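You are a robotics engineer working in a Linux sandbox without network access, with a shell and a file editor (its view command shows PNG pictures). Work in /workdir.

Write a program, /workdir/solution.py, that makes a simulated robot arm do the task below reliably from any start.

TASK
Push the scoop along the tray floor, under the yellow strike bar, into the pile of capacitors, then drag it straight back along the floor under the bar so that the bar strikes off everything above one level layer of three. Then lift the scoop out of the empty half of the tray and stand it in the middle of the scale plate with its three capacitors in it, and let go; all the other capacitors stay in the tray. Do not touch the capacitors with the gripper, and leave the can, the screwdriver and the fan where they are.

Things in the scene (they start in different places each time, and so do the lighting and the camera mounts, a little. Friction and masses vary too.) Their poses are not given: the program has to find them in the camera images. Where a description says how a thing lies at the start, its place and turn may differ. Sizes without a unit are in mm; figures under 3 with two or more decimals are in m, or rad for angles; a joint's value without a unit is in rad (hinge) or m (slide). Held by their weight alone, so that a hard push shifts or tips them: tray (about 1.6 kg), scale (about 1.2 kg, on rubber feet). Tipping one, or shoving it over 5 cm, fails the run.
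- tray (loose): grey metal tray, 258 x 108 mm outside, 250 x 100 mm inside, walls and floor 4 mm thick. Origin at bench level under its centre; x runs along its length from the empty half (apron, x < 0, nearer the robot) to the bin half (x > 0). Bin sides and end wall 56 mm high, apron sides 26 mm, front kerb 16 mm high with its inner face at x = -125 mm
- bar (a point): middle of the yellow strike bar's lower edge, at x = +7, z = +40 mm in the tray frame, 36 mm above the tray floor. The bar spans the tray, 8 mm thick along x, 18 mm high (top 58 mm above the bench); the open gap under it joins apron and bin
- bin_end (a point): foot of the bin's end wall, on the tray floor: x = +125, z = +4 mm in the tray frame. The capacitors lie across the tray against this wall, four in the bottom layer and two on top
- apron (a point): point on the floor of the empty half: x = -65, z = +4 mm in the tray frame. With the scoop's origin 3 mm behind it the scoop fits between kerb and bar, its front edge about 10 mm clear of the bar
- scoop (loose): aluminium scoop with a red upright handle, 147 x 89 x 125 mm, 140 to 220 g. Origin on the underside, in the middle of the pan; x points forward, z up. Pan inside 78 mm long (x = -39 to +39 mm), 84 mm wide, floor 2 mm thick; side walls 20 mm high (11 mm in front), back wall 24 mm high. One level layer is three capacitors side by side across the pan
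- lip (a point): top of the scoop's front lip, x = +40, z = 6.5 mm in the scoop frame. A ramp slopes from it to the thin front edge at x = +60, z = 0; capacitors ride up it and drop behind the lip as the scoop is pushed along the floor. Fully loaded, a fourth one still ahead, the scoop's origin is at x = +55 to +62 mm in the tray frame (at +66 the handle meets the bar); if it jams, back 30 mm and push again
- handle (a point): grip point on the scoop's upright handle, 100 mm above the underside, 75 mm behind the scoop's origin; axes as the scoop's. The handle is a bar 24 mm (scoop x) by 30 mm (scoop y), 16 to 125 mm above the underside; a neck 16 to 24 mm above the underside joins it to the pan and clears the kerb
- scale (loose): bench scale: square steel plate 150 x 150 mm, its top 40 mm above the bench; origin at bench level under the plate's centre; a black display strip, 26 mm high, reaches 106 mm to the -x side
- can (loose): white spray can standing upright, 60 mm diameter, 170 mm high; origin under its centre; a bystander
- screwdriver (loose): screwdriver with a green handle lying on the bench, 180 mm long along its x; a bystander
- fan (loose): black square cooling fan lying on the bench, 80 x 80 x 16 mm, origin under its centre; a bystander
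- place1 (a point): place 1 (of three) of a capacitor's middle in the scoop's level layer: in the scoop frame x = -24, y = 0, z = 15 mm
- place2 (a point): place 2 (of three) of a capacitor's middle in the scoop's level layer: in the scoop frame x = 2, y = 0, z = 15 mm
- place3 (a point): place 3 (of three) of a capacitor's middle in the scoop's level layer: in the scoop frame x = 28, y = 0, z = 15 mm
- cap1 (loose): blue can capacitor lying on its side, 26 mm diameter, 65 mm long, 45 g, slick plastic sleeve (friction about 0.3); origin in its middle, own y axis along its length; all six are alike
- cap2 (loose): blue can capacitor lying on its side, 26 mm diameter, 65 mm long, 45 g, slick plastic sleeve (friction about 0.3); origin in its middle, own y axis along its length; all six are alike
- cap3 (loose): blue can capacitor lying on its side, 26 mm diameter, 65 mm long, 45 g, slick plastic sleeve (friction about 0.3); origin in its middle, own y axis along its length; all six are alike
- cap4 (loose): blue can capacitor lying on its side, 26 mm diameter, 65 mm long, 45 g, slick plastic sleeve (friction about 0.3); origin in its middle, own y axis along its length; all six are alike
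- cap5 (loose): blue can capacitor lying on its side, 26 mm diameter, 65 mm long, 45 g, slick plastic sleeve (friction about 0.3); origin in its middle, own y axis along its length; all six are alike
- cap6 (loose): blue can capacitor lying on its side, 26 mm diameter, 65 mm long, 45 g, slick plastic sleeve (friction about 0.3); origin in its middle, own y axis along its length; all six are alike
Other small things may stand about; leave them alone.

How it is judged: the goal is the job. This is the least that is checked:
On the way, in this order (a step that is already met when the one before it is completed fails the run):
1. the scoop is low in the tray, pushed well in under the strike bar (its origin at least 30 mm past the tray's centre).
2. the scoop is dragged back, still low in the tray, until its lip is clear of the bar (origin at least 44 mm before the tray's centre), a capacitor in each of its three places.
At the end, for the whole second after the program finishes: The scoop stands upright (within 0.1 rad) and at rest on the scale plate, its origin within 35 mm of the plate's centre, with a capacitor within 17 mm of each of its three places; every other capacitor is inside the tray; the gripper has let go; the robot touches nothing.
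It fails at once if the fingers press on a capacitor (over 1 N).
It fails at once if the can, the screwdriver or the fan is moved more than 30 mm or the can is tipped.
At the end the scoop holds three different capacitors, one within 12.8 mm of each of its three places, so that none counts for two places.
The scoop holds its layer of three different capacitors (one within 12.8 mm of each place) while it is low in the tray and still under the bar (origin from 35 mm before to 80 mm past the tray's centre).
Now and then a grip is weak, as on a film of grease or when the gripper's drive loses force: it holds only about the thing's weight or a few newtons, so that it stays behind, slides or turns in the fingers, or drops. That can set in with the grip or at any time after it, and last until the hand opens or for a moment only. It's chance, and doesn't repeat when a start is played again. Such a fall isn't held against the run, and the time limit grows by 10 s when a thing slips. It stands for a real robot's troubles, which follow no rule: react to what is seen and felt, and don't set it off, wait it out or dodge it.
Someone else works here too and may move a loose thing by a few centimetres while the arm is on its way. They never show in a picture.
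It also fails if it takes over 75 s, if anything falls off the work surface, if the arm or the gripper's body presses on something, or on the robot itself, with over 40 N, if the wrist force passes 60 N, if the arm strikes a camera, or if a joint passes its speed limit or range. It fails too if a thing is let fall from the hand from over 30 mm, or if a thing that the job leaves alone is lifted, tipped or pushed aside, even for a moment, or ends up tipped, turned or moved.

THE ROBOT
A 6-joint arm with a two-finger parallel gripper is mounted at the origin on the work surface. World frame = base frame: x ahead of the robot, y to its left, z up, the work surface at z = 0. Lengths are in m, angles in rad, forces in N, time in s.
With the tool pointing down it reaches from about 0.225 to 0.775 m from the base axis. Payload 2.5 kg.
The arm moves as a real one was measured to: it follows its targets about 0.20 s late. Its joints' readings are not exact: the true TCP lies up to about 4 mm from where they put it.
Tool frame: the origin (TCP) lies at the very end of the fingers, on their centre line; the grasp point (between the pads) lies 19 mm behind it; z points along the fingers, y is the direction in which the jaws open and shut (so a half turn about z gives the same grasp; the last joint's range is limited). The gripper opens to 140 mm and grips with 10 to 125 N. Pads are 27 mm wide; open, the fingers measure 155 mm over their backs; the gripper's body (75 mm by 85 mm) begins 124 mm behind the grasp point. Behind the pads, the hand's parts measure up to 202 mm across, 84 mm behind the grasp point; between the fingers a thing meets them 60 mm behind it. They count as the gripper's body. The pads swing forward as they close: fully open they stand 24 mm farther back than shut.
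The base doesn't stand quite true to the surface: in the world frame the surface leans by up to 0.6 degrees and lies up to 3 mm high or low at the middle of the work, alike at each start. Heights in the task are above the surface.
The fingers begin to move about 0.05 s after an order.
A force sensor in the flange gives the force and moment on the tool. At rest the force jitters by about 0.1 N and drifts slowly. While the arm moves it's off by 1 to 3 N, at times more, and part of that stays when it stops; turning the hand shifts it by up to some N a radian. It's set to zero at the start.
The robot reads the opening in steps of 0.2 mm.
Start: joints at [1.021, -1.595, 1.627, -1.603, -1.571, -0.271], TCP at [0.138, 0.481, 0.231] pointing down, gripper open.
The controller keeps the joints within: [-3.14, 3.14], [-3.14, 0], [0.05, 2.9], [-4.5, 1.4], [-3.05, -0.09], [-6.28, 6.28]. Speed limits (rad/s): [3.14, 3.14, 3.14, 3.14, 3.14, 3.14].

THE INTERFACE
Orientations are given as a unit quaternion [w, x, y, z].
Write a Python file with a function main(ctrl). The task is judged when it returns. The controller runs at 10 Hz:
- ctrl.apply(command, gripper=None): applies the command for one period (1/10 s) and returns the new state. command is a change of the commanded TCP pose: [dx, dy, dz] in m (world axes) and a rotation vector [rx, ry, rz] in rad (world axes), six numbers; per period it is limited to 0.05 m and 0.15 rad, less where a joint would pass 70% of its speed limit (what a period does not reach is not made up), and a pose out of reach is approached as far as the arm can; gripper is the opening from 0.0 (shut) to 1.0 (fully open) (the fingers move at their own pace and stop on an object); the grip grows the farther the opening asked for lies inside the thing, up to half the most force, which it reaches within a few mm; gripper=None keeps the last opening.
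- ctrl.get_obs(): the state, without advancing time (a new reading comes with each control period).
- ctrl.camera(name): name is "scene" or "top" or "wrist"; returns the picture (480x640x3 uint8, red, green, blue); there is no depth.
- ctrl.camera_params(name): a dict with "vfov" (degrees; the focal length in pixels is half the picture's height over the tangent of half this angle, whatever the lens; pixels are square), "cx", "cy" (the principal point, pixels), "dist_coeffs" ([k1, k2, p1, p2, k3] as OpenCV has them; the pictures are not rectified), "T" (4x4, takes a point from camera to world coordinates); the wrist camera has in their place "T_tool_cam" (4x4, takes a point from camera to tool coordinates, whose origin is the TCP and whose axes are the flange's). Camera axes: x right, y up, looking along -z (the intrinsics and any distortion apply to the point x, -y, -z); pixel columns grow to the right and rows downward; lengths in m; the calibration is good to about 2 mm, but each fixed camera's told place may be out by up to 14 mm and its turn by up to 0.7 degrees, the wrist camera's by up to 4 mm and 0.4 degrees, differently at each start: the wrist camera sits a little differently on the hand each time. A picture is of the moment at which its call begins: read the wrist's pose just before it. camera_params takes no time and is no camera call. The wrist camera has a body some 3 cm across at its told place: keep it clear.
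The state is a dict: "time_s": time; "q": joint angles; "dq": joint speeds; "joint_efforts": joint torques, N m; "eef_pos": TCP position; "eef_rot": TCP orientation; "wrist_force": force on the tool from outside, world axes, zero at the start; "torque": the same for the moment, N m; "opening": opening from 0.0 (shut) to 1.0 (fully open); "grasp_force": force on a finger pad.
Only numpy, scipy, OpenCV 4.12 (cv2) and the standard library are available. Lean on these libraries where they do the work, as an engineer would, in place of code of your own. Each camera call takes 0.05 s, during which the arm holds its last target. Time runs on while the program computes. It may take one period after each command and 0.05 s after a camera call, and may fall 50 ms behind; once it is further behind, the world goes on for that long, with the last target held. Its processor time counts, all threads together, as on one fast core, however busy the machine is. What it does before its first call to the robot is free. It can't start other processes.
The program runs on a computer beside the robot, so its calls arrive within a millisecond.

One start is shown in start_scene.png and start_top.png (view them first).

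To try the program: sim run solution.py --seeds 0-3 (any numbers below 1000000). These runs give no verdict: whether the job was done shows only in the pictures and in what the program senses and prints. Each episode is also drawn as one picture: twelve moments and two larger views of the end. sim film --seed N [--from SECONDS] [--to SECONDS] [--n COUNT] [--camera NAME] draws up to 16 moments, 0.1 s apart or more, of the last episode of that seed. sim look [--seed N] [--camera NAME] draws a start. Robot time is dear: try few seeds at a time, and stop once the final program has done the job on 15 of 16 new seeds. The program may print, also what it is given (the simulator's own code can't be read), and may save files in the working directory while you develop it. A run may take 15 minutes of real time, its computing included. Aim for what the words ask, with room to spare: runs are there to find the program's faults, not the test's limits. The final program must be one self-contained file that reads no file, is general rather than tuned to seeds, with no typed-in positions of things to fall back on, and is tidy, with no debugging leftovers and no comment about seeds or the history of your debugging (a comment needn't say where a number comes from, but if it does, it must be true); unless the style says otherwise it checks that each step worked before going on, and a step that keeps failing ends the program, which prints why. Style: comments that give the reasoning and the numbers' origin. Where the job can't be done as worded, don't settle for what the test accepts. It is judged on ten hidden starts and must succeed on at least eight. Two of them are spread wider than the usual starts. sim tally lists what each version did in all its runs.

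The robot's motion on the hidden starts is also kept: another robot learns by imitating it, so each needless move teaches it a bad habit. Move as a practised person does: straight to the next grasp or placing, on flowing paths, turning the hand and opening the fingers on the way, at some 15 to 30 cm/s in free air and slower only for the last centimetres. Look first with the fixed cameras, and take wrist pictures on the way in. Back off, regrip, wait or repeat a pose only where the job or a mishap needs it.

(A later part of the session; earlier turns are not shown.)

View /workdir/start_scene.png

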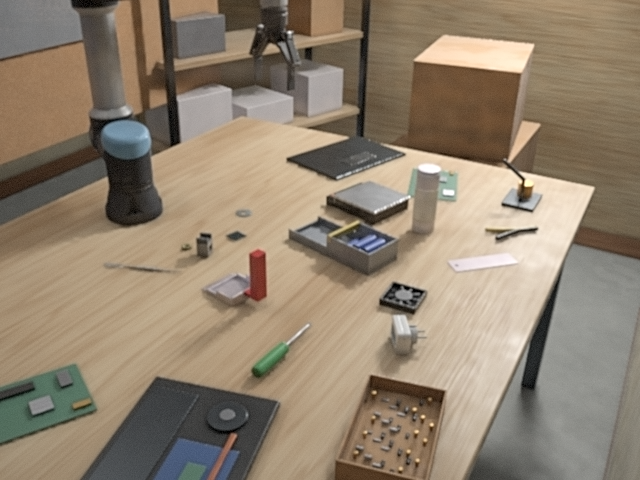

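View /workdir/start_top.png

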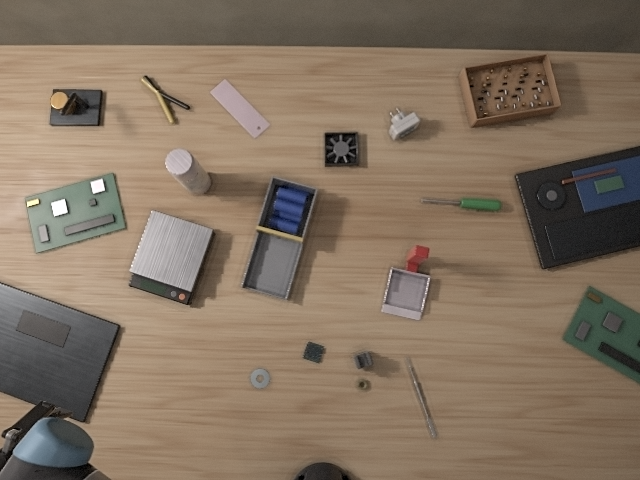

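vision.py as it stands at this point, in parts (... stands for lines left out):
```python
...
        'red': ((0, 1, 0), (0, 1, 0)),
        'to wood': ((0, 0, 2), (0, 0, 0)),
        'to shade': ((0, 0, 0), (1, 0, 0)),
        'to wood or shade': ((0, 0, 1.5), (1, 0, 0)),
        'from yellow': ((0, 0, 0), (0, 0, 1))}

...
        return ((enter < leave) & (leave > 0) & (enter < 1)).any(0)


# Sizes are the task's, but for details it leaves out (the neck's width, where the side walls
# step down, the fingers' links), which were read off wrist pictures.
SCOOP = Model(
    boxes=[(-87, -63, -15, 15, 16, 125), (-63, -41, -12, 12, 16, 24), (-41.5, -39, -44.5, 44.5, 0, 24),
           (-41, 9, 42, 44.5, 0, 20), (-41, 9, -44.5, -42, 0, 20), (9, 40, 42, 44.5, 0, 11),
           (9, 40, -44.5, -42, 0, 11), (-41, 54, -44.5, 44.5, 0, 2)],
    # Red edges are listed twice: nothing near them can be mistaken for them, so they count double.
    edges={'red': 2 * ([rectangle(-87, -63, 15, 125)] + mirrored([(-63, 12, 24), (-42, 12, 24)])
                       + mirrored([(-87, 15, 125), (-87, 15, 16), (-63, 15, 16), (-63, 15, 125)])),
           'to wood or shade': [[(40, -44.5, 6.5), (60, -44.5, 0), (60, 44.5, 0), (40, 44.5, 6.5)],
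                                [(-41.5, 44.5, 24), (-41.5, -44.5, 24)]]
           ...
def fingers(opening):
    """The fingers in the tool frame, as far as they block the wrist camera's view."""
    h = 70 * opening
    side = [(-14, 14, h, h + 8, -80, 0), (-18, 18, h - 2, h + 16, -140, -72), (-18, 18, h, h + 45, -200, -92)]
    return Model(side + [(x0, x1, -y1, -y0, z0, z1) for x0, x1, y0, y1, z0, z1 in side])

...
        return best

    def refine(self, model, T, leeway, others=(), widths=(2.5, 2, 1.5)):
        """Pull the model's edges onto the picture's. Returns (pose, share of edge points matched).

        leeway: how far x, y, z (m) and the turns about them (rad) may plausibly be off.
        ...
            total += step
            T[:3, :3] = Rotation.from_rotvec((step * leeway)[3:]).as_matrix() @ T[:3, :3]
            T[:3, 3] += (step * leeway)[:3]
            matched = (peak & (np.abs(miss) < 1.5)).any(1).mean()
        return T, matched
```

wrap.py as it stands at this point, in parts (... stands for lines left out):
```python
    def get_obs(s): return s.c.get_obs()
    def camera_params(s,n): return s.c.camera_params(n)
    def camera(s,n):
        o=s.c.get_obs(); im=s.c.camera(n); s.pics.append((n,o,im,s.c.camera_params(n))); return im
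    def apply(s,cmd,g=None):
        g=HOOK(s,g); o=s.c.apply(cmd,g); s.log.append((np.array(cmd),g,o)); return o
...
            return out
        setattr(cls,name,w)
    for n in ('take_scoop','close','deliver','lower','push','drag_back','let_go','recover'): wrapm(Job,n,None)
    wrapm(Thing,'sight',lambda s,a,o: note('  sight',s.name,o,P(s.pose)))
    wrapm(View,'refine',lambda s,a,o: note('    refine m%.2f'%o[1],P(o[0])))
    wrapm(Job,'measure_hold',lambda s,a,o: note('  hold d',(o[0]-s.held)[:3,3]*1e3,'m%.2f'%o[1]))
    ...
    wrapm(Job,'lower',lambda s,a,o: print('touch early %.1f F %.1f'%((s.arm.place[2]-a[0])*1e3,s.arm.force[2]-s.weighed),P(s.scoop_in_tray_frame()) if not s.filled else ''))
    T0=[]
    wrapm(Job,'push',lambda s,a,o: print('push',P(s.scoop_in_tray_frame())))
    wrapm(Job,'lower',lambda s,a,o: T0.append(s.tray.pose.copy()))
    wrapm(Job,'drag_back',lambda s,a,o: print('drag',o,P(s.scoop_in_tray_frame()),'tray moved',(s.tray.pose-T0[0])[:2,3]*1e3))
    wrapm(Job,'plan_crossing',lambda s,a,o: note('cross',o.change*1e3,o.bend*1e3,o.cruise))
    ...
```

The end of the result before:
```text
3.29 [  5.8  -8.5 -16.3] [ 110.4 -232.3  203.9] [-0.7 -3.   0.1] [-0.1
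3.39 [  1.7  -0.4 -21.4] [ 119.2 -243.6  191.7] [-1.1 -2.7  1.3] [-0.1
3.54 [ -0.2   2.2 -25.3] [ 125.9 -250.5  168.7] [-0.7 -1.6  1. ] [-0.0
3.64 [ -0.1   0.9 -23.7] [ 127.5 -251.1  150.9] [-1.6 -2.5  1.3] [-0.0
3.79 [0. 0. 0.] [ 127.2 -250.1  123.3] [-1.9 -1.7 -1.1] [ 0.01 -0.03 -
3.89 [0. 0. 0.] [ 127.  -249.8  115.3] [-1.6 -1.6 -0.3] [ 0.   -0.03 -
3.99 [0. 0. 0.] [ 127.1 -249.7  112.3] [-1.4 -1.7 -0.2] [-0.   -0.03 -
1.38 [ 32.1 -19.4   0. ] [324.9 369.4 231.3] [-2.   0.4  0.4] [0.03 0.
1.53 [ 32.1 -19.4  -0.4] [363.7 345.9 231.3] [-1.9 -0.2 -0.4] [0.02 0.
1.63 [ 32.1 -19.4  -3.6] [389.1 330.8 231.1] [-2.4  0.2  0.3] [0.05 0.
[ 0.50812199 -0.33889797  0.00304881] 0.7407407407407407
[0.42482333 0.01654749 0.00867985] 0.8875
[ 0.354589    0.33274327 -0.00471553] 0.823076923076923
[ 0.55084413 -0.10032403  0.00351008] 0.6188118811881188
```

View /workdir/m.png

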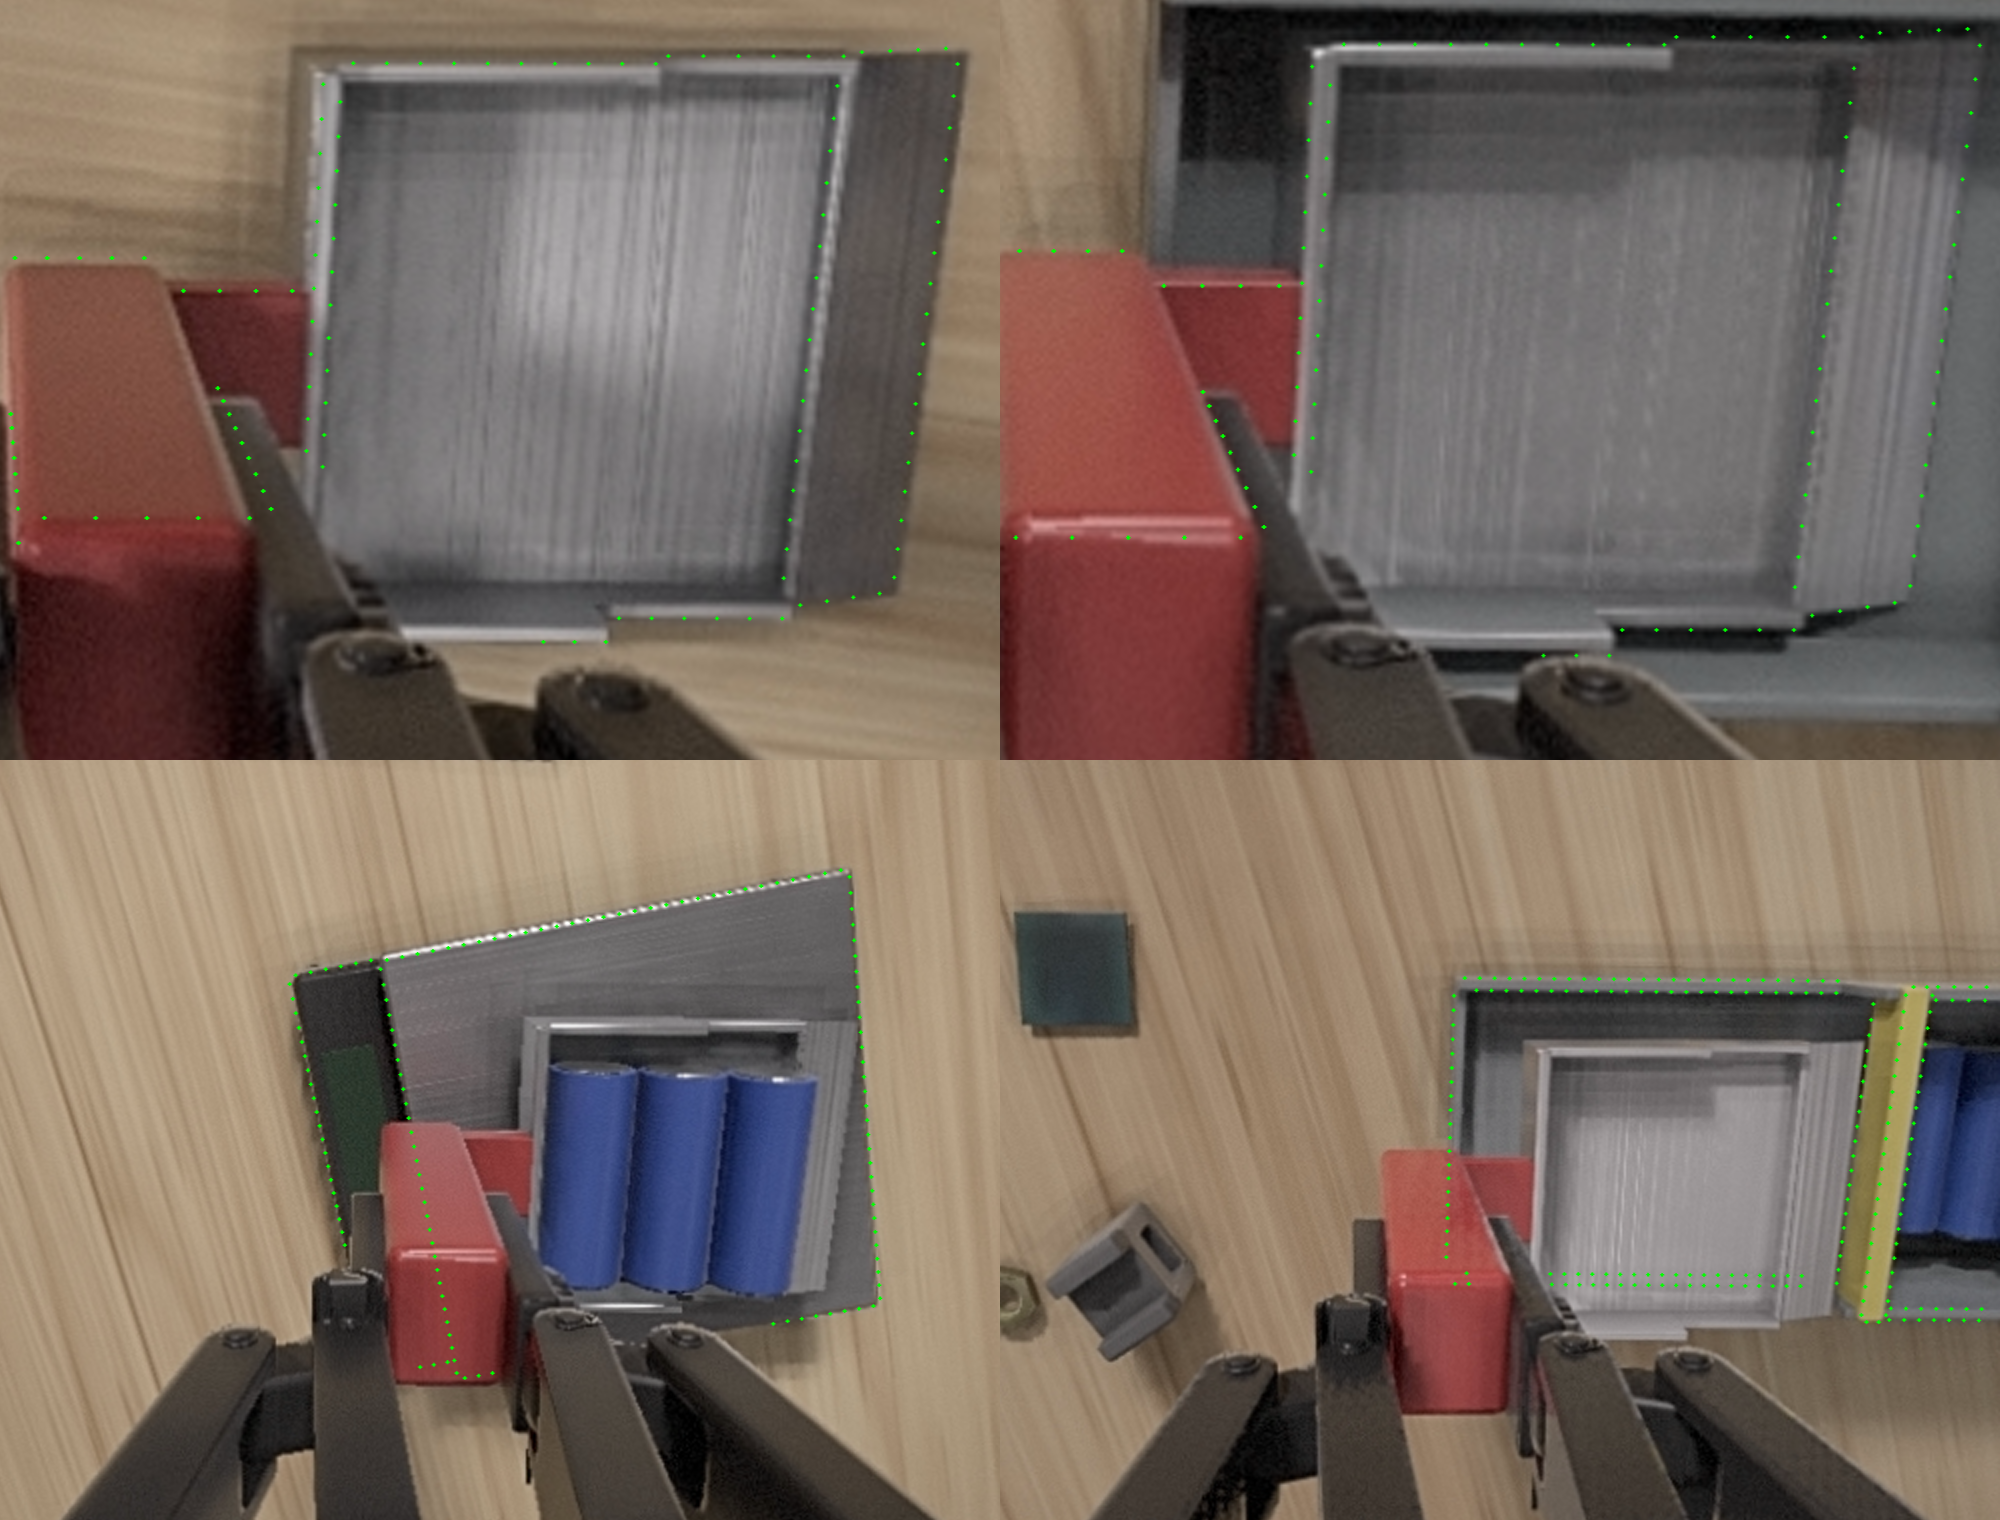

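```bash
cd /workdir; cat > ed.py <<'E'
class F:
    def __init__(s,f): s.f=f; s.s=open(f).read()
    def rep(s,a,b):
        assert a in s.s,a
        s.s=s.s.replace(a,b)
    def between(s,a,b,new):
        i=s.s.index(a); j=s.s.index(b,i); s.s=s.s[:i]+new+s.s[j:]
    def save(s): open(s.f,'w').write(s.s)
E
python3 - <<'E'
from ed import F
v=F('vision.py')
v.rep("boxes=[(-87, -63, -15, 15, 16, 125), (-63,","boxes=[(-86.3, -63.7, -14.3, 14.3, 16.7, 124.3), (-63,")
v.between("    edges={'red': 2","           'to wood or shade'","""    edges={'red': 2 * ([rectangle(-86.3, -63.7, 14.3, 124.3)]
                       + mirrored([(-86.3, 14.3, 124.3), (-86.3, 14.3, 16.7), (-63.7, 14.3, 16.7), (-63.7, 14.3, 124.3)])
                       + mirrored([(-63, 12, 16), (-42, 12, 16)]) + mirrored([(-63, 12, 24), (-42, 12, 24)])),
""")
v.rep("(the neck's width, where the side walls\n# step down, the fingers' links)","(the neck's width, the handle's bevel,\n# where the side walls step down, the fingers' links)")
v.rep("side = [(-14, 14, h, h + 8, -80, 0), (-18, 18, h - 2, h + 16, -140, -72), (-18, 18, h, h + 45, -200, -92)]","side = [(-13, 13, h + 3, h + 8, -80, 0), (-18, 18, h + 3, h + 16, -140, -72), (-18, 18, h + 3, h + 45, -200, -92)]")
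v.rep("matched = (peak & (np.abs(miss) < 1.5)).any(1).mean()","matched = (evidence * np.exp(-(miss / 2) ** 2)).max(1).mean()")
v.rep("Returns (pose, share of edge points matched).","Returns (pose, match from 0 to 1).")
v.save()
c=F('control.py')
c.between("    def sight(","\n\n# ------",'''    def sight(self, view, others):
        """Finds the thing again in a wrist picture. Returns whether it was seen well.

        The search is wide every time: the top camera errs by up to 30 mm, and someone may move
        the thing by a few centimetres at any moment.
        """
        model, start = self.model, self.pose.copy()
        start[2, 3] = self.level
        score, found = view.search(model, turned(start, np.radians(np.arange(-20, 21, 5))), 0.066, 0.006, others)
        if not np.isfinite(score):
            return False
        _, found = view.search(model, turned(found, np.radians([-2, 0, 2])), 0.006, 0.002, others)
        pose, matched = view.refine(model, found, self.leeway, others)
        if self.sightings and gap(pose, self.pose) > 1.5 * MM:      # believe a change only if it fits better
            start[2, 3] = (self.level + self.pose[2, 3]) / 2
            pose, matched = max((pose, matched), view.refine(model, start, self.leeway, others), key=lambda f: f[1])
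        in_sight = len(view.visible_edges(model, pose, others)[0]) / len(model.points)
        colour, _, patch = model.patches[0]
        self.dbg = matched, in_sight, view.share(colour, carry(pose, patch), others)
        if matched < GOOD_MATCH or in_sight < 0.25 or view.share(colour, carry(pose, patch), others) < 0.5:
            return False
        # The median of three sightings outvotes a stray one; a big jump means the thing was moved.
        if gap(pose, self.pose) > 12 * MM:
            self.sightings = []
        self.sightings = self.sightings[-2:] + [(*pose[:3, 3], yaw_of(start) + wrap(yaw_of(pose) - yaw_of(start)))]
        *position, yaw = np.median(self.sightings, 0) if len(self.sightings) == 3 else self.sightings[-1]
        self.pose = turned(start, [yaw - yaw_of(start)])[0]     # the fit's own tilt is mostly noise
        self.pose[:3, 3] = position
        return True

    def put(self, pose):
        """Takes a pose known by other means, standing on something at its own height."""
        self.pose, self.level, self.sightings = pose, pose[2, 3], []
        self.leeway = STANDING * [1, 1, 0.5, 1, 1, 1]
''')
c.rep("        self.seen_from = None   #","        self.leeway = STANDING\n        self.sightings = []     # the last few (x, y, z, yaw) from the wrist camera\n        self.seen_from = None   #")
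c.rep("HANDLE_X = -75 * MM\n",'''GOOD_MATCH = 0.3

HANDLE_X = -75 * MM


def gap(A, B):
    """How far two poses are apart across the bench; a turn counts at 0.1 m out."""
    return np.linalg.norm([*(A - B)[:2, 3], 0.1 * wrap(yaw_of(A) - yaw_of(B))])
''')
c.rep('''    def share(self''','''    def red_box(self):
        """Left, top, right and bottom of the largest red patch, in pixels."""
        _, _, stats, _ = cv2.connectedComponentsWithStats((self.colour['red'] > 0.5).astype(np.uint8))
        if len(stats) < 2:
            return np.zeros(4)
        left, top, width, height, _ = stats[1 + np.argmax(stats[1:, cv2.CC_STAT_AREA])]
        return np.array([left, top, left + width, top + height])

    def share(self''')
c.between("    def measure_hold","    def step(self, look=False):\n        \"\"\"One period, w",'''    def measure_hold(self, view):
        """The scoop's pose in the tool frame, allowing for a slide down between the pads."""
        tool, others = self.arm.tool, [self.arm.hand]
        poses = [tool @ frame(z=slide * MM) @ self.held for slide in range(0, 55, 4)]
        _, pose = view.search(SCOOP, poses, 0, 1, others)
        leeway = np.array([0.002, 0.002, 0.004, 0.01, 0.01, 0.01])
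        pose, matched = max((view.refine(SCOOP, T, leeway, others) for T in (poses[0], pose)), key=lambda f: f[1])
        return np.linalg.inv(tool) @ pose, matched

''')
c.between("        # Standing in the tray it cannot","        return view\n\n    def follow",'''        # The handle keeps its place in the wrist picture, and a slide of 1 mm moves it by over a
        # pixel. Glare can nibble at the red too, so the model has to agree. Standing in the tray
        # the scoop cannot slide down, and the bar and the pile hide its edges.
        if view is not None and not self.in_tray():
            self.dbg = view.red_box() - self.handle_box
            if np.abs(view.red_box() - self.handle_box).max() > 5:
                hold, matched = self.measure_hold(view)
                if np.linalg.norm((hold - self.held)[:3, 3]) > 4 * MM or matched < GOOD_MATCH:
                    self.unsound = True
                    raise Mishap('the scoop has moved in the fingers')
''')
c.between("        off = np.linalg.inv(scoop.pose @ grip)","    def close(",'''        off = np.linalg.inv(scoop.pose @ grip) @ arm.tool
        if np.hypot(*off[:2, 3]) > 10 * MM or abs(yaw_of(off)) > 0.2 or tilt_of(off) > 0.15:
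            height = aim(HOVER)[2]
            if np.hypot(*(aim(HOVER) - arm.goal)[:2]) > 50 * MM:
                height = max(height, OVER_CAN)
            risen = arm.shift(up(max(height - arm.goal[2], 0)), FAST, 0.3)
            there = arm.start(self.plan_crossing(aim(HOVER), FAST, risen - arm.clock - 0.3))
            arm.shift(up(aim(HOVER)[2] - arm.goal[2]), 0.12, 0.5, max(there - 0.9, risen) - arm.clock)
            self.arrive_over(scoop, lambda: aim(HOVER))
        for _ in range(3):
            if self.straddle(aim):
                return self.close()
            arm.halt(here=True)
            risen = arm.shift(up(max(aim(HOVER - 20 * MM)[2] - arm.goal[2], 0)), FAST, 0.2)
            arm.shift((aim(HOVER) - arm.goal) * [1, 1, 0, 1, 1, 1], 0.15, 0.3, risen - arm.clock - 0.1)
            self.arrive_over(scoop, lambda: aim(HOVER))
        raise Mishap('the handle is never where the fingers are going')

    def straddle(self, aim):
        """Brings the open fingers down beside the handle. Returns False if it was moved meanwhile."""
        arm = self.arm
        free = arm.force[2]
        there = arm.shift(aim() - arm.goal, 0.15, 0.4)
        while arm.clock < there:
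            view = self.step(look=np.linalg.norm((arm.place - arm.goal)[:3]) > 35 * MM)
            if self.follow(self.scoop, aim, view) > 12 * MM or arm.force[2] - free > 8:
                return False
        arm.step()
        return True

''')
c.rep("        self.scoop.pose = pose\n","        self.handle_box = view.red_box()\n        self.scoop.put(pose)\n")
c.rep("""        self.scoop.pose = self.scoop_pose()
        self.scoop.level = self.scoop.pose[2, 3]
""","        self.scoop.put(self.scoop_pose())\n")
c.rep("            self.scoop.pose = self.scoop_pose()\n","            self.scoop.put(self.scoop_pose())\n")
c.rep("scoop.pose, scoop.level = pose, pose[2, 3]","scoop.put(pose)")
c.rep("        self.held = hold\n","        self.held, self.handle_box = hold, view.red_box()\n")
c.rep("        if matched < 0.6:\n            pads","        if matched < GOOD_MATCH + 0.1:\n            pads")
c.rep("            if matched > 0.6:","            if matched > GOOD_MATCH:")
c.rep("        self.tray.sight(arm.look(),","        self.tray.sightings = []    # the push may have shifted it a little\n        self.tray.sight(arm.look(),")
c.between("        poses = [frame(*anchors[0][:2], z, yaw + turn)","            angles = np.radians(np.arange(-32",'''        fits = []
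        for level in (self.tray.pose[2, 3] + TRAY_FLOOR / 2, self.scale.pose[2, 3] + PLATE):
            poses = [frame(*anchors[0][:2], level, yaw + turn) @ frame(-HANDLE_X)
                     for turn in np.radians(np.arange(-60, 61, 6))]
            _, pose = view.search(SCOOP, poses, 0.04, 0.005, others)
            _, pose = view.search(SCOOP, turned(pose, np.radians([-3, 0, 3])), 0.006, 0.002, others)
            fits.append(view.refine(SCOOP, pose, STANDING, others))
        best = max(fits, key=lambda f: f[1])
        if best[1] < GOOD_MATCH + 0.12:
''')
c.rep("up(-14 * MM), CREEP","up(-16 * MM), CREEP")
c.save()
w=F('wrap.py')
w.rep("note('  sight',s.name,o,P(s.pose))","note('  sight',s.name,o,P(s.pose),'m%.2f n%.2f c%.2f'%getattr(s,'dbg',(0,0,0)))")
w.rep("    T0=[]\n","    T0=[]\n    wrapm(Job,'step',lambda s,a,o: o is not None and s.held is not None and note('  box',getattr(s,'dbg','')))\n")
w.rep("wrapm(Job,'lower',lambda s,a,o: T0.append(s.tray.pose.copy()))","wrapm(Job,'close',lambda s,a,o: s.in_tray() and T0.append(s.tray.pose.copy()));wrapm(Job,'lower',lambda s,a,o: T0.append(s.tray.pose.copy()))")
w.rep("s.pics.append((n,o,im,s.c.camera_params(n)))","j=getattr(s,'job',None); o=dict(o,state=j and (j.held,j.scoop.pose.copy(),j.tray.pose.copy(),j.scale.pose.copy(),s.phase)); s.pics.append((n,o,im,s.c.camera_params(n)))")
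w.save()
E
./go.sh 2-5; for s in 2 3 4 5; do python3 notes.py $s | grep -v refine | grep -v 'n0.00'| cut -c1-80 > n$s.txt; done; pr -m -t -w 200 n2.txt n3.txt | expand | cut -c1-190;  pr -m -t -w 200 n4.txt n5.txt | expand
```

```text
seed 2: ran (18.25 s, 0.75 s of it while the program computed)
   {'wrist_N': 17.49, 'joint_speed': 0.33}; upsets: ['scoop was moved 19 mm at 3.6 s']
    touch early 0.9 F 10.6 [-69.5  -0.2   3.8] y0.2 t0.1
    push [56.6  0.2  3.4] y-0.1 t0.0
    drag True [-63.4  -0.1   6.2] y0.1 t0.0 tray moved [-0.3 -1.1]
    touch early 2.0 F 8.0 
    done: three capacitors in the scoop, 1 mm from the middle of the plate (pushed in to 57 mm)
    end 16.8
seed 3: ran (17.48 s, 1.08 s of it while the program computed)
   {'wrist_N': 10.22, 'joint_speed': 0.52}; upsets: ['scoop was moved 25 mm at 1.5 s']
    touch early 0.1 F 3.6 [-70.  -0.   4.] y-0.0 t0.0
    push [57.  -0.2 12.1] y0.1 t0.0
    drag True [-63.   -0.3   5.4] y-0.0 t0.0 tray moved [-0.3 -0.1]
    touch early 4.4 F 9.4 
    done: three capacitors in the scoop, 1 mm from the middle of the plate (pushed in to 57 mm)
    end 16.1
seed 4: ran (15.58 s, 0.68 s of it while the program computed)
   {'wrist_N': 10.77, 'joint_speed': 0.29}
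    touch early 0.6 F 5.1 [-69.8  -0.1   4.2] y0.0 t0.0
    push [53.5  1.7  7.1] y0.0 t0.0
    drag True [-64.6  -0.3   6.3] y-0.1 t0.0 tray moved [ 0.8 -1.5]
    touch early 5.1 F 2.8 
    done: three capacitors in the scoop, 0 mm from the middle of the plate (pushed in to 53 mm)
    end 14.2
seed 5: ran (16.64 s, 0.39 s of it while the program computed)
   {'wrist_N': 16.25, 'joint_speed': 0.43}
    touch early -0.5 F 9.3 [-69.6  -0.    6.3] y0.0 t0.0
    push [54.6  0.7 11.5] y-0.2 t0.0
    drag True [-64.3   0.1   8.5] y0.1 t0.0 tray moved [ 0.6 -0.8]
    touch early 3.3 F 8.4 
    done: three capacitors in the scoop, 1 mm from the middle of the plate (pushed in to 55 mm)
    end 15.2
seed 2 drawn, picture: /workdir/pics/film_35_2.png
seed 3 drawn, picture: /workdir/pics/film_35_3.png
seed 4 drawn, picture: /workdir/pics/film_35_4.png
seed 5 drawn, picture: /workdir/pics/film_35_5.png
4 run
0.18 > take_scoop                                                                                   0.20 > take_scoop
0.18 cross [  354.4  -732.7    -0.  -1131.5     0.1     0. ] [0. 0. 0. 0. 0. 0.]                    0.20 cross [ 390.3 -234.4   -0.  1083.4   -0.    -0. ] [0. 0. 0. 0. 0. 0.] 1.517
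2.68   sight scoop True [ 492.9 -338.6   -0.3] y-81.6 t0.0 m0.70 n0.36 c1.00                        1.45   sight scoop False [475.9 192.3   0. ] y-133.9 t0.0 m0.49 n0.17 c0.00
2.99   sight scoop True [ 492.3 -331.1   -0.1] y-81.7 t0.0 m0.52 n0.73 c1.00                        1.70   sight scoop False [475.9 192.3   0. ] y-133.9 t0.0 m0.44 n0.49 c0.00
3.29   sight scoop True [ 492.3 -331.1   -0.1] y-81.7 t0.0 m0.61 n0.52 c0.90                        1.95   sight scoop True [465.2 221.4  -4.1] y-132.9 t0.0 m0.53 n0.72 c1.00
3.54   sight scoop True [ 491.3 -330.     1.5] y-81.7 t0.0 m0.67 n0.50 c0.86                        2.20   sight scoop True [463.7 222.8  -1.4] y-133.6 t0.0 m0.64 n0.52 c1.00
3.79   sight scoop True [ 507.6 -337.5    2.8] y-81.6 t0.0 m0.68 n0.49 c0.87                        2.45   sight scoop True [463.7 222.8  -1.4] y-133.5 t0.0 m0.65 n0.51 c0.99
4.04   sight scoop True [ 507.7 -337.4    4. ] y-81.7 t0.0 m0.67 n0.51 c0.89                        2.70   sight scoop True [463.6 222.8  -1.4] y-133.6 t0.0 m0.62 n0.55 c1.00
4.29   sight scoop True [ 507.7 -337.5    3. ] y-81.6 t0.0 m0.68 n0.52 c0.93                        2.95   sight scoop True [463.5 222.9  -0.2] y-133.9 t0.0 m0.61 n0.60 c1.00
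4.54   sight scoop True [ 507.7 -337.7    3. ] y-81.6 t0.0 m0.69 n0.56 c0.98                        3.35 > close
4.79   sight scoop True [ 507.7 -337.7    2.5] y-81.6 t0.0 m0.69 n0.60 c1.00                        3.70 held [  0.3 -75.   66.5] y-90.0 t0.0
5.09 > close                                                                                        3.70 > deliver
5.44 held [-0.1 75.5 71. ] y90.1 t0.1                                                               3.85   box [ 0  0 -1  0]
5.44 > deliver                                                                                      4.10   box [1 0 0 0]
5.69   box [0 0 0 0]                                                                                4.20 cross [-131.  -303.    -0.  2384.7   -0.5    0.4] [ 0. -0.  0.  0.  0.  0.]
5.94   box [0 0 0 0]                                                                                4.35   box [1 0 1 0]
5.94 cross [-137.9  302.7   -0.  1181.4    0.8    0.8] [-0. -0.  0.  0.  0.  0.]                    4.35   sight tray False [529.2 -18.6   0. ] y3.0 t0.0 m0.56 n0.11 c0.00
6.19   box [0 0 0 0]                                                                                4.60   box [0 0 0 0]
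6.19   sight tray False [500.    4.2   0. ] y-14.1 t0.0 m0.63 n0.31 c0.00                           4.60   sight tray False [529.2 -18.6   0. ] y3.0 t0.0 m0.56 n0.13 c0.00
6.44   box [0 0 0 0]                                                                                4.85   box [0 0 1 0]
6.44   sight tray True [485.4   0.2   0.3] y-13.4 t0.0 m0.61 n0.36 c1.00                            4.85   sight tray True [535.1  -9.9   1.5] y2.7 t0.0 m0.53 n0.28 c0.55
6.69   box [0 0 0 0]                                                                                5.10   box [1 0 0 0]
6.69   sight tray True [488.4  -0.4  -0.3] y-13.6 t0.0 m0.48 n0.50 c0.94                            5.10   sight tray True [533.6  -8.9   3.1] y2.7 t0.0 m0.54 n0.40 c1.00
6.94   box [-1 -1  0  0]                                                                            5.35   hold d [ 0.   0.2 -0. ] m0.50
6.94   sight tray True [487.3   0.2  -0.3] y-13.4 t0.0 m0.53 n0.53 c1.00                            5.35   box [  1   2 -15   0]
7.19   box [ 0 -1  0  0]                                                                            5.42   sight tray True [533.6  -8.9   3.1] y2.7 t0.0 m0.55 n0.44 c1.00
7.24   sight tray True [488.4  -0.4  -0.3] y-13.6 t0.0 m0.50 n0.68 c1.00                            5.67   hold d [-0.1  0.1  0.8] m0.51
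7.34 > lower                                                                                        5.67   box [  1   2 -13   0]
7.49   box [ 0 -1  0  1]                                                                            5.72   sight tray True [533.2  -8.8   3.7] y2.7 t0.0 m0.61 n0.59 c0.89
7.49   sight tray True [489.4  -0.7   0.3] y-13.9 t0.0 m0.59 n0.44 c1.00                            5.97   box [1 5 2 1]
7.74   box [ 0 -1  1  1]                                                                            5.97   sight tray True [533.2  -8.8   3.9] y2.8 t0.0 m0.61 n0.67 c0.88
7.74   sight tray True [490.8  -0.7   0.7] y-14.0 t0.0 m0.51 n0.45 c1.00                            6.22   box [1 3 3 2]
7.99   box [ 1 -1  1  1]                                                                            6.22   sight tray True [533.2  -8.8   3.8] y2.9 t0.0 m0.65 n0.63 c0.86
7.99   sight tray True [490.8  -0.7   0.8] y-14.2 t0.0 m0.52 n0.45 c1.00                            6.47   box [1 1 3 5]
8.59 > push                                                                                         6.47   sight tray True [533.3  -8.6   3.9] y3.0 t0.0 m0.62 n0.62 c0.67
10.64   sight tray True [489.   -0.7   3. ] y-14.1 t0.0 m0.53 n0.55 c0.83                           6.72   box [1 2 4 3]
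10.64 > drag_back                                                                                   6.72   sight tray True [533.3  -8.4   4.3] y3.1 t0.0 m0.60 n0.53 c0.67
10.89   box [ 1 -1  1  1]                                                                           6.83 > lower
10.94   sight tray True [491.4  -1.9  -1. ] y-14.1 t0.0 m0.60 n0.58 c1.00                           6.97   hold d [-0.   0.4 -1. ] m0.59
11.19   box [ 1 -1  1  1]                                                                           6.97   box [  1   1 -14   1]
11.19   sight tray True [491.   -1.8  -0.3] y-14.1 t0.0 m0.56 n0.49 c1.00                           7.03   sight tray True [533.3  -8.1   4.4] y3.1 t0.0 m0.61 n0.56 c0.91
11.44   box [ 1 -1  1  1]                                                                           7.28   hold d [ 0.   0.4 -1.3] m0.58
11.44   sight tray True [491.   -1.9  -0.9] y-14.1 t0.0 m0.59 n0.47 c1.00                           7.28   box [  1   1 -14   1]
11.69   box [ 1 -1  1  1]                                                                           7.34   sight tray True [533.3  -8.1   4.5] y3.3 t0.0 m0.60 n0.53 c1.00
11.69   sight tray True [490.5  -1.9  -0.8] y-14.1 t0.0 m0.59 n0.46 c1.00                           7.59   hold d [ 0.   0.4 -1. ] m0.59
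11.94   box [ 1 -1  1  1]                                                                           7.59   box [  1   1 -14   1]
11.94   sight tray True [490.5  -1.9  -0.8] y-14.2 t0.0 m0.57 n0.42 c1.00                           7.65   sight tray True [533.5  -8.3   4.4] y3.3 t0.0 m0.58 n0.51 c1.00
12.19   box [ 1 -1  1  1]                                                                           8.25 > push
12.19   sight tray True [490.5  -1.8  -0.7] y-14.2 t0.0 m0.53 n0.38 c1.00                           10.30   sight tray True [531.5  -8.3  -2.4] y3.2 t0.0 m0.58 n0.66 c0.93
12.34 > deliver                                                                                     10.30 > drag_back
12.49   box [ 1 -1  1  1]                                                                           10.55   hold d [-0.3 -0.2  0.3] m0.47
12.74   box [ 1 -1  0  1]                                                                           10.55   box [ 24   1 -14   1]
12.84 cross [-56.6 324.   -0.   -0.1  -0.    0. ] [-0. -0.  0.  0.  0.  0.] 1.37                    10.62   sight tray True [533.6  -8.6   2.1] y3.2 t0.0 m0.62 n0.66 c0.88
12.99   box [ 1 -1  0  1]                                                                           10.87   box [ 24   1 -14   1]
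13.24   box [ 0 -1  0  1]                                                                           10.87   sight tray True [533.3  -8.6   2.1] y3.2 t0.0 m0.64 n0.67 c0.95
13.49   box [ 1 -1  0  1]                                                                           11.12   box [ 24   1 -14   1]
13.74   box [ 1 -1  0  1]                                                                           11.12   sight tray True [533.4  -8.6   2.5] y3.3 t0.0 m0.64 n0.68 c0.98
13.74   sight scale True [352.6 334.1   0.3] y-2.6 t0.0 m0.55 n0.27 c1.00                           11.37   box [ 24   1 -14   1]
13.99   hold d [-0.3 -0.1  0.8] m0.59                                                               11.37   sight tray True [533.3  -8.6   2.8] y3.3 t0.0 m0.64 n0.57 c0.99
13.99   box [ 0 -1  8  1]                                                                           11.62   box [ 24   1 -14   1]
14.05   sight scale True [354.4 334.9  -3.2] y-3.0 t0.0 m0.63 n0.49 c1.00                           11.62   sight tray True [533.2  -8.4   3.1] y3.3 t0.0 m0.61 n0.55 c1.00
14.30   hold d [-0.7  0.4  2. ] m0.54                                                               11.87   box [ 24   1 -14   1]
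14.30   box [ 0 -3  7  1]                                                                           11.87   sight tray True [533.2  -8.4   3.2] y3.3 t0.0 m0.62 n0.50 c1.00
14.36   sight scale True [354.2 334.9  -3. ] y-3.0 t0.0 m0.63 n0.65 c1.00                           12.02 > deliver
14.61   hold d [-0.1  0.1  1.5] m0.54                                                               12.17   box [ 24   1 -14   1]
14.61   box [ 0 -1  8  1]                                                                           12.47   hold d [-0.1  0.  -0.5] m0.55
14.67   sight scale True [354.2 334.9  -3. ] y-3.1 t0.0 m0.63 n0.75 c1.00                           12.47   box [  1   1 -14   1]
14.67 > lower                                                                                       12.57 cross [ 109.6 -189.    -0.     0.    -0.    -0. ] [0. 0. 0. 0. 0. 0.] 0.91
14.92   hold d [-0.2 -0.   1. ] m0.55                                                               12.72   hold d [-0.   0.1 -1.1] m0.52
14.92   box [-1 -4  8  1]                                                                           12.72   box [  1   1 -15   1]
14.97   sight scale True [351.9 332.6   1.7] y-3.1 t0.0 m0.67 n0.62 c1.00                           12.77   sight scale False [ 573.3 -201.6    0. ] y4.5 t0.0 m0.66 n0.24 c1.00
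15.22   hold d [-0.1  0.   0.3] m0.55                                                               13.02   hold d [-0.3 -0.5  0.2] m0.56
15.22   box [-1 -5  7  1]                                                                           13.02   box [  1   1 -14   1]
15.27   sight scale True [351.9 332.1   1.7] y-3.1 t0.0 m0.71 n0.67 c1.00                           13.07   sight scale True [ 573.9 -193.6   -0.4] y4.8 t0.0 m0.65 n0.28 c1.00
15.67 > let_go                                                                                      13.32   hold d [-0.2 -0.5 -0.2] m0.59
16.82   sight scoop True [352.3 333.8  40.6] y-14.1 t0.0 m0.60 n0.53 c1.00                          13.37   box [  1   0 -15   1]
16.82   sight scale True [351.5 332.6   1.9] y-3.1 t0.0 m0.57 n0.86 c1.00                           13.37   sight scale True [ 576.4 -191.2   -1.4] y4.7 t0.0 m0.70 n0.38 c1.00
                                                                                                    13.62   hold d [ 0.2 -0.  -0.8] m0.52
                                                                                                    13.62   box [  1   3 -15   2]
                                                                                                    13.68   sight scale True [ 575.9 -191.2   -0.4] y4.7 t0.0 m0.65 n0.50 c1.00
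                                                                                                    13.93   hold d [ 0.   0.3 -1.5] m0.54
                                                                                                    13.93   box [  1  -2 -14   0]
                                                                                                    13.98   sight scale True [ 576.  -191.2    1.9] y4.6 t0.0 m0.65 n0.80 c1.00
                                                                                                    14.08 > lower
                                                                                                    14.23   hold d [-0.3  0.3 -0.2] m0.53
                                                                                                    14.23   box [  1  -1 -14   2]
                                                                                                    14.29   sight scale True [ 576.  -191.     2.1] y4.5 t0.0 m0.66 n0.70 c1.00
                                                                                                    14.54   hold d [-0.1  0.2 -0.2] m0.52
                                                                                                    14.54   box [  1  -2 -15   2]
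                                                                                                    14.59   sight scale True [ 576.  -190.7    1.9] y4.6 t0.0 m0.66 n0.66 c1.00
                                                                                                    14.89 > let_go
                                                                                                    16.04   sight scoop True [ 577.3 -191.2   46.5] y4.0 t0.0 m0.58 n0.55 c1.00
                                                                                                    16.09   sight scale True [ 576.  -190.7    1.8] y4.6 t0.0 m0.70 n0.86 c1.00
0.18 > take_scoop                                                                                   0.19 > take_scoop
0.18 cross [ 345.8 -244.9   -0.  -167.9    0.    -0. ] [0. 0. 0. 0. 0. 0.] 1.412                    0.19 cross [ 258.9 -662.8   -0.   476.6   -0.1    0. ] [0. 0. 0. 0. 0. 0.] 2.371
1.18   sight scoop False [551.  203.4   0. ] y-25.6 t0.0 m0.74 n0.07 c1.00                          1.94   sight scoop False [ 470.  -167.3    0. ] y11.3 t0.0 m0.57 n0.09 c0.00
1.43   sight scoop True [560.1 210.1  -3.3] y-26.0 t0.0 m0.59 n0.55 c1.00                           2.19   sight scoop True [ 476.4 -158.6    0.8] y17.8 t0.0 m0.49 n0.35 c0.92
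1.68   sight scoop True [561.1 208.7  -4.6] y-25.9 t0.0 m0.56 n0.74 c1.00                           2.44   sight scoop True [ 476.9 -163.6   -2.3] y17.1 t0.0 m0.54 n0.64 c0.88
1.98   sight scoop True [560.1 209.6  -3.3] y-25.9 t0.0 m0.61 n0.59 c0.93                           2.74   sight scoop True [ 476.4 -163.6    0.2] y17.1 t0.0 m0.52 n0.75 c1.00
2.23   sight scoop True [560.3 208.7  -1.6] y-25.5 t0.0 m0.64 n0.53 c1.00                           2.99   sight scoop True [ 475.5 -165.1    0.2] y11.7 t0.0 m0.62 n0.66 c1.00
2.48   sight scoop True [560.3 208.4  -1.6] y-25.5 t0.0 m0.66 n0.54 c1.00                           3.24   sight scoop True [ 475.3 -165.8    0.3] y11.6 t0.0 m0.65 n0.52 c1.00
2.73   sight scoop True [560.4 208.   -1.8] y-25.5 t0.0 m0.66 n0.59 c1.00                           3.49   sight scoop True [ 475.  -166.3    1.4] y11.7 t0.0 m0.62 n0.53 c1.00
3.13 > close                                                                                        3.74   sight scoop True [ 475.  -166.6    2.2] y12.2 t0.0 m0.61 n0.58 c1.00
3.48 held [ 0.6 74.4 68.4] y90.1 t0.1                                                               3.99   sight scoop True [ 475.  -166.6    2.2] y12.2 t0.0 m0.63 n0.60 c1.00
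3.48 > deliver                                                                                      4.29 > close
3.63   box [-1  0  0  0]                                                                            4.64 held [ 2.7 75.4 68.2] y90.0 t0.0
3.88   box [0 0 0 0]                                                                                4.64 > deliver
4.13   box [0 0 0 0]                                                                                4.89   box [0 0 0 0]
4.13 cross [ -59.1 -152.    -0.   188.2    0.7    0.7] [ 0. -0.  0.  0.  0.  0.]                    5.14   box [-1  0  0  0]
4.38   box [0 0 0 0]                                                                                5.14 cross [ -48.   211.4   -0.  -351.    -0.1   -0.2] [-0. -0.  0.  0.  0.  0.]
4.38   sight tray False [573.4  52.1   0. ] y-14.8 t0.0 m0.60 n0.14 c0.00                           5.39   box [0 2 0 0]
4.63   box [0 0 0 0]                                                                                5.39   sight tray False [498.2  11.7   0. ] y-7.8 t0.0 m0.58 n0.19 c1.00
4.63   sight tray False [573.4  52.1   0. ] y-14.8 t0.0 m0.59 n0.14 c1.00                           5.64   box [0 2 0 0]
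4.88   box [0 0 0 0]                                                                                5.64   sight tray True [503.2  16.4   1.5] y-5.1 t0.0 m0.39 n0.28 c1.00
4.88   sight tray False [573.4  52.1   0. ] y-14.8 t0.0 m0.48 n0.19 c1.00                           5.89   box [0 2 0 0]
5.13   box [0 0 0 0]                                                                                5.89   sight tray True [504.5  13.6   2.4] y-7.1 t0.0 m0.59 n0.40 c1.00
5.13   sight tray True [586.5  54.6  -1.2] y-15.3 t0.0 m0.48 n0.35 c1.00                            6.14   box [-1  1 -1  0]
5.23 > lower                                                                                        6.14   sight tray True [503.2  15.2   1.5] y-7.1 t0.0 m0.53 n0.49 c0.97
5.38   box [0 0 0 0]                                                                                6.14 > lower
5.43   sight tray True [586.5  54.   -0.9] y-14.2 t0.0 m0.53 n0.45 c1.00                            6.39   box [-1  0  0  0]
5.68   box [0 0 0 0]                                                                                6.39   sight tray True [504.5  14.6   0.6] y-7.2 t0.0 m0.68 n0.43 c1.00
5.68   sight tray True [586.5  54.2  -1. ] y-14.2 t0.0 m0.55 n0.44 c1.00                            6.64   box [-1  0 -1  0]
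5.93   box [0 0 0 0]                                                                                6.64   sight tray True [504.5  14.6  -0.7] y-7.2 t0.0 m0.57 n0.43 c1.00
5.93   sight tray True [586.3  54.2  -0.9] y-14.2 t0.0 m0.48 n0.45 c1.00                            6.89   box [-1  0 -1  0]
6.53 > push                                                                                         6.89   sight tray True [504.5  14.5  -1.3] y-7.6 t0.0 m0.54 n0.42 c1.00
8.58   sight tray True [587.4  52.1  -2.2] y-14.2 t0.0 m0.59 n0.55 c1.00                            7.49 > push
8.58 > drag_back                                                                                    9.54   sight tray True [504.8  13.6  -4.7] y-7.4 t0.0 m0.53 n0.61 c0.83
8.88   box [0 0 0 0]                                                                                9.54 > drag_back
8.88   sight tray True [587.4  52.1  -2.4] y-14.1 t0.0 m0.59 n0.57 c1.00                            9.79   box [-1  0 -1  0]
9.13   box [0 0 0 0]                                                                                9.79   sight tray True [504.7  13.5  -4.6] y-7.4 t0.0 m0.53 n0.61 c1.00
9.13   sight tray True [587.4  52.1  -2.2] y-14.1 t0.0 m0.57 n0.48 c0.91                            10.04   box [-1  0 -1  0]
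9.38   box [0 0 0 0]                                                                                10.04   sight tray True [504.8  13.6  -4.6] y-7.4 t0.0 m0.56 n0.52 c1.00
9.38   sight tray True [587.2  52.4  -2.2] y-14.1 t0.0 m0.58 n0.48 c0.92                            10.29   box [-1  0 -1  0]
9.63   box [0 0 0 0]                                                                                10.29   sight tray True [505.7  13.8  -1.6] y-7.5 t0.0 m0.59 n0.50 c1.00
9.63   sight tray True [587.1  52.5  -2.2] y-14.1 t0.0 m0.58 n0.46 c1.00                            10.54   box [-1  0 -1  0]
9.88   box [0 0 0 0]                                                                                10.54   sight tray True [505.7  13.8  -1.6] y-7.5 t0.0 m0.60 n0.48 c0.89
9.88   sight tray True [587.   52.5  -2.2] y-14.1 t0.0 m0.49 n0.42 c0.99                            10.79   box [-1  0 -1  0]
10.13   box [0 0 0 0]                                                                               10.79   sight tray True [505.1  13.7  -2.7] y-7.6 t0.0 m0.53 n0.45 c1.00
10.13   sight tray True [587.   52.7  -2.2] y-14.1 t0.0 m0.52 n0.39 c1.00                           11.04   box [-1  0 -1  0]
10.28 > deliver                                                                                     11.04   sight tray True [505.1  13.7  -2.7] y-7.6 t0.0 m0.54 n0.40 c1.00
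10.43   box [0 0 0 0]                                                                               11.19 > deliver
10.68   hold d [-0.5 -0.2  0.6] m0.50                                                               11.34   box [-1  0 -1  0]
10.68   box [-1  0 10  0]                                                                           11.59   box [-1 -1 -3  0]
10.78 cross [ -32.2 -221.2   -0.     0.    -0.     0. ] [ 0. -0.  0.  0.  0.  0.                    11.69 cross [ 32.9 282.9  -0.    1.1   0.   -0. ] [-0.  0.  0.  0.  0.  0.] 1.18
10.93   hold d [-0.6 -0.   0.7] m0.50                                                               11.84   box [-2 -1 -1  0]
10.93   box [-1  0 10  0]                                                                           12.09   box [-1 -1 -1  0]
11.23   hold d [-0.8 -0.   1.1] m0.51                                                               12.34   box [-1 -1 -1  0]
11.23   box [-1  0 10  0]                                                                           12.59   box [-1  1 -1  0]
11.48   hold d [-0.8 -0.2  1.2] m0.54                                                               12.59   sight scale True [467.4 314.1   0.5] y-6.0 t0.0 m0.68 n0.28 c1.00
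11.48   box [-1  0 10  0]                                                                           12.84   box [0 1 0 0]
11.53   sight scale False [ 487.3 -151.9    0. ] y13.9 t0.0 m0.29 n0.40 c0.00                       12.84   sight scale True [470.  313.8  -3.7] y-6.3 t0.0 m0.66 n0.51 c1.00
11.78   hold d [-1.  -0.2  1.2] m0.51                                                               13.09   box [-3 -1  0  0]
11.78   box [-1  0 10  1]                                                                           13.09   sight scale True [469.9 314.1  -2.5] y-6.0 t0.0 m0.61 n0.60 c1.00
11.83   sight scale True [ 501.9 -157.    -1.3] y15.4 t0.0 m0.52 n0.28 c1.00                        13.19 > lower
12.08   hold d [-0.9 -0.1  1.8] m0.50                                                               13.34   box [-3 -3 -1  0]
12.08   box [-1  0 10  2]                                                                           13.34   sight scale True [469.9 313.8  -2.6] y-5.2 t0.0 m0.63 n0.73 c1.00
12.14   sight scale True [ 500.4 -153.    -3.4] y15.6 t0.0 m0.60 n0.41 c1.00                        13.59   hold d [-1.3 -0.4  1.7] m0.53
12.24 > lower                                                                                       13.59   box [ -3 -16  -1   0]
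12.39   hold d [-0.7 -0.3  1.8] m0.45                                                               13.64   sight scale True [469.9 312.4  -2.6] y-5.2 t0.0 m0.66 n0.75 c1.00
12.39   box [-3  0 10 20]                                                                           14.04 > let_go
12.45   sight scale True [ 501.7 -157.    -3.4] y15.4 t0.0 m0.62 n0.63 c1.00                        15.19   sight scoop True [470.  311.7  40.8] y-8.2 t0.0 m0.58 n0.53 c1.00
12.70   box [-4  0 -1  2]                                                                           15.24   sight scale True [469.9 312.4  -4.5] y-5.6 t0.0 m0.66 n0.86 c1.00
12.70   sight scale True [ 501.6 -158.3   -4.1] y15.3 t0.0 m0.62 n0.69 c1.00                        
13.00 > let_go                                                                                      
14.15   sight scoop True [ 501.4 -158.4   41.6] y-13.8 t0.1 m0.56 n0.53 c1.00                       
14.20   sight scale True [ 501.6 -158.3   -4.2] y15.3 t0.0 m0.67 n0.87 c1.00
```

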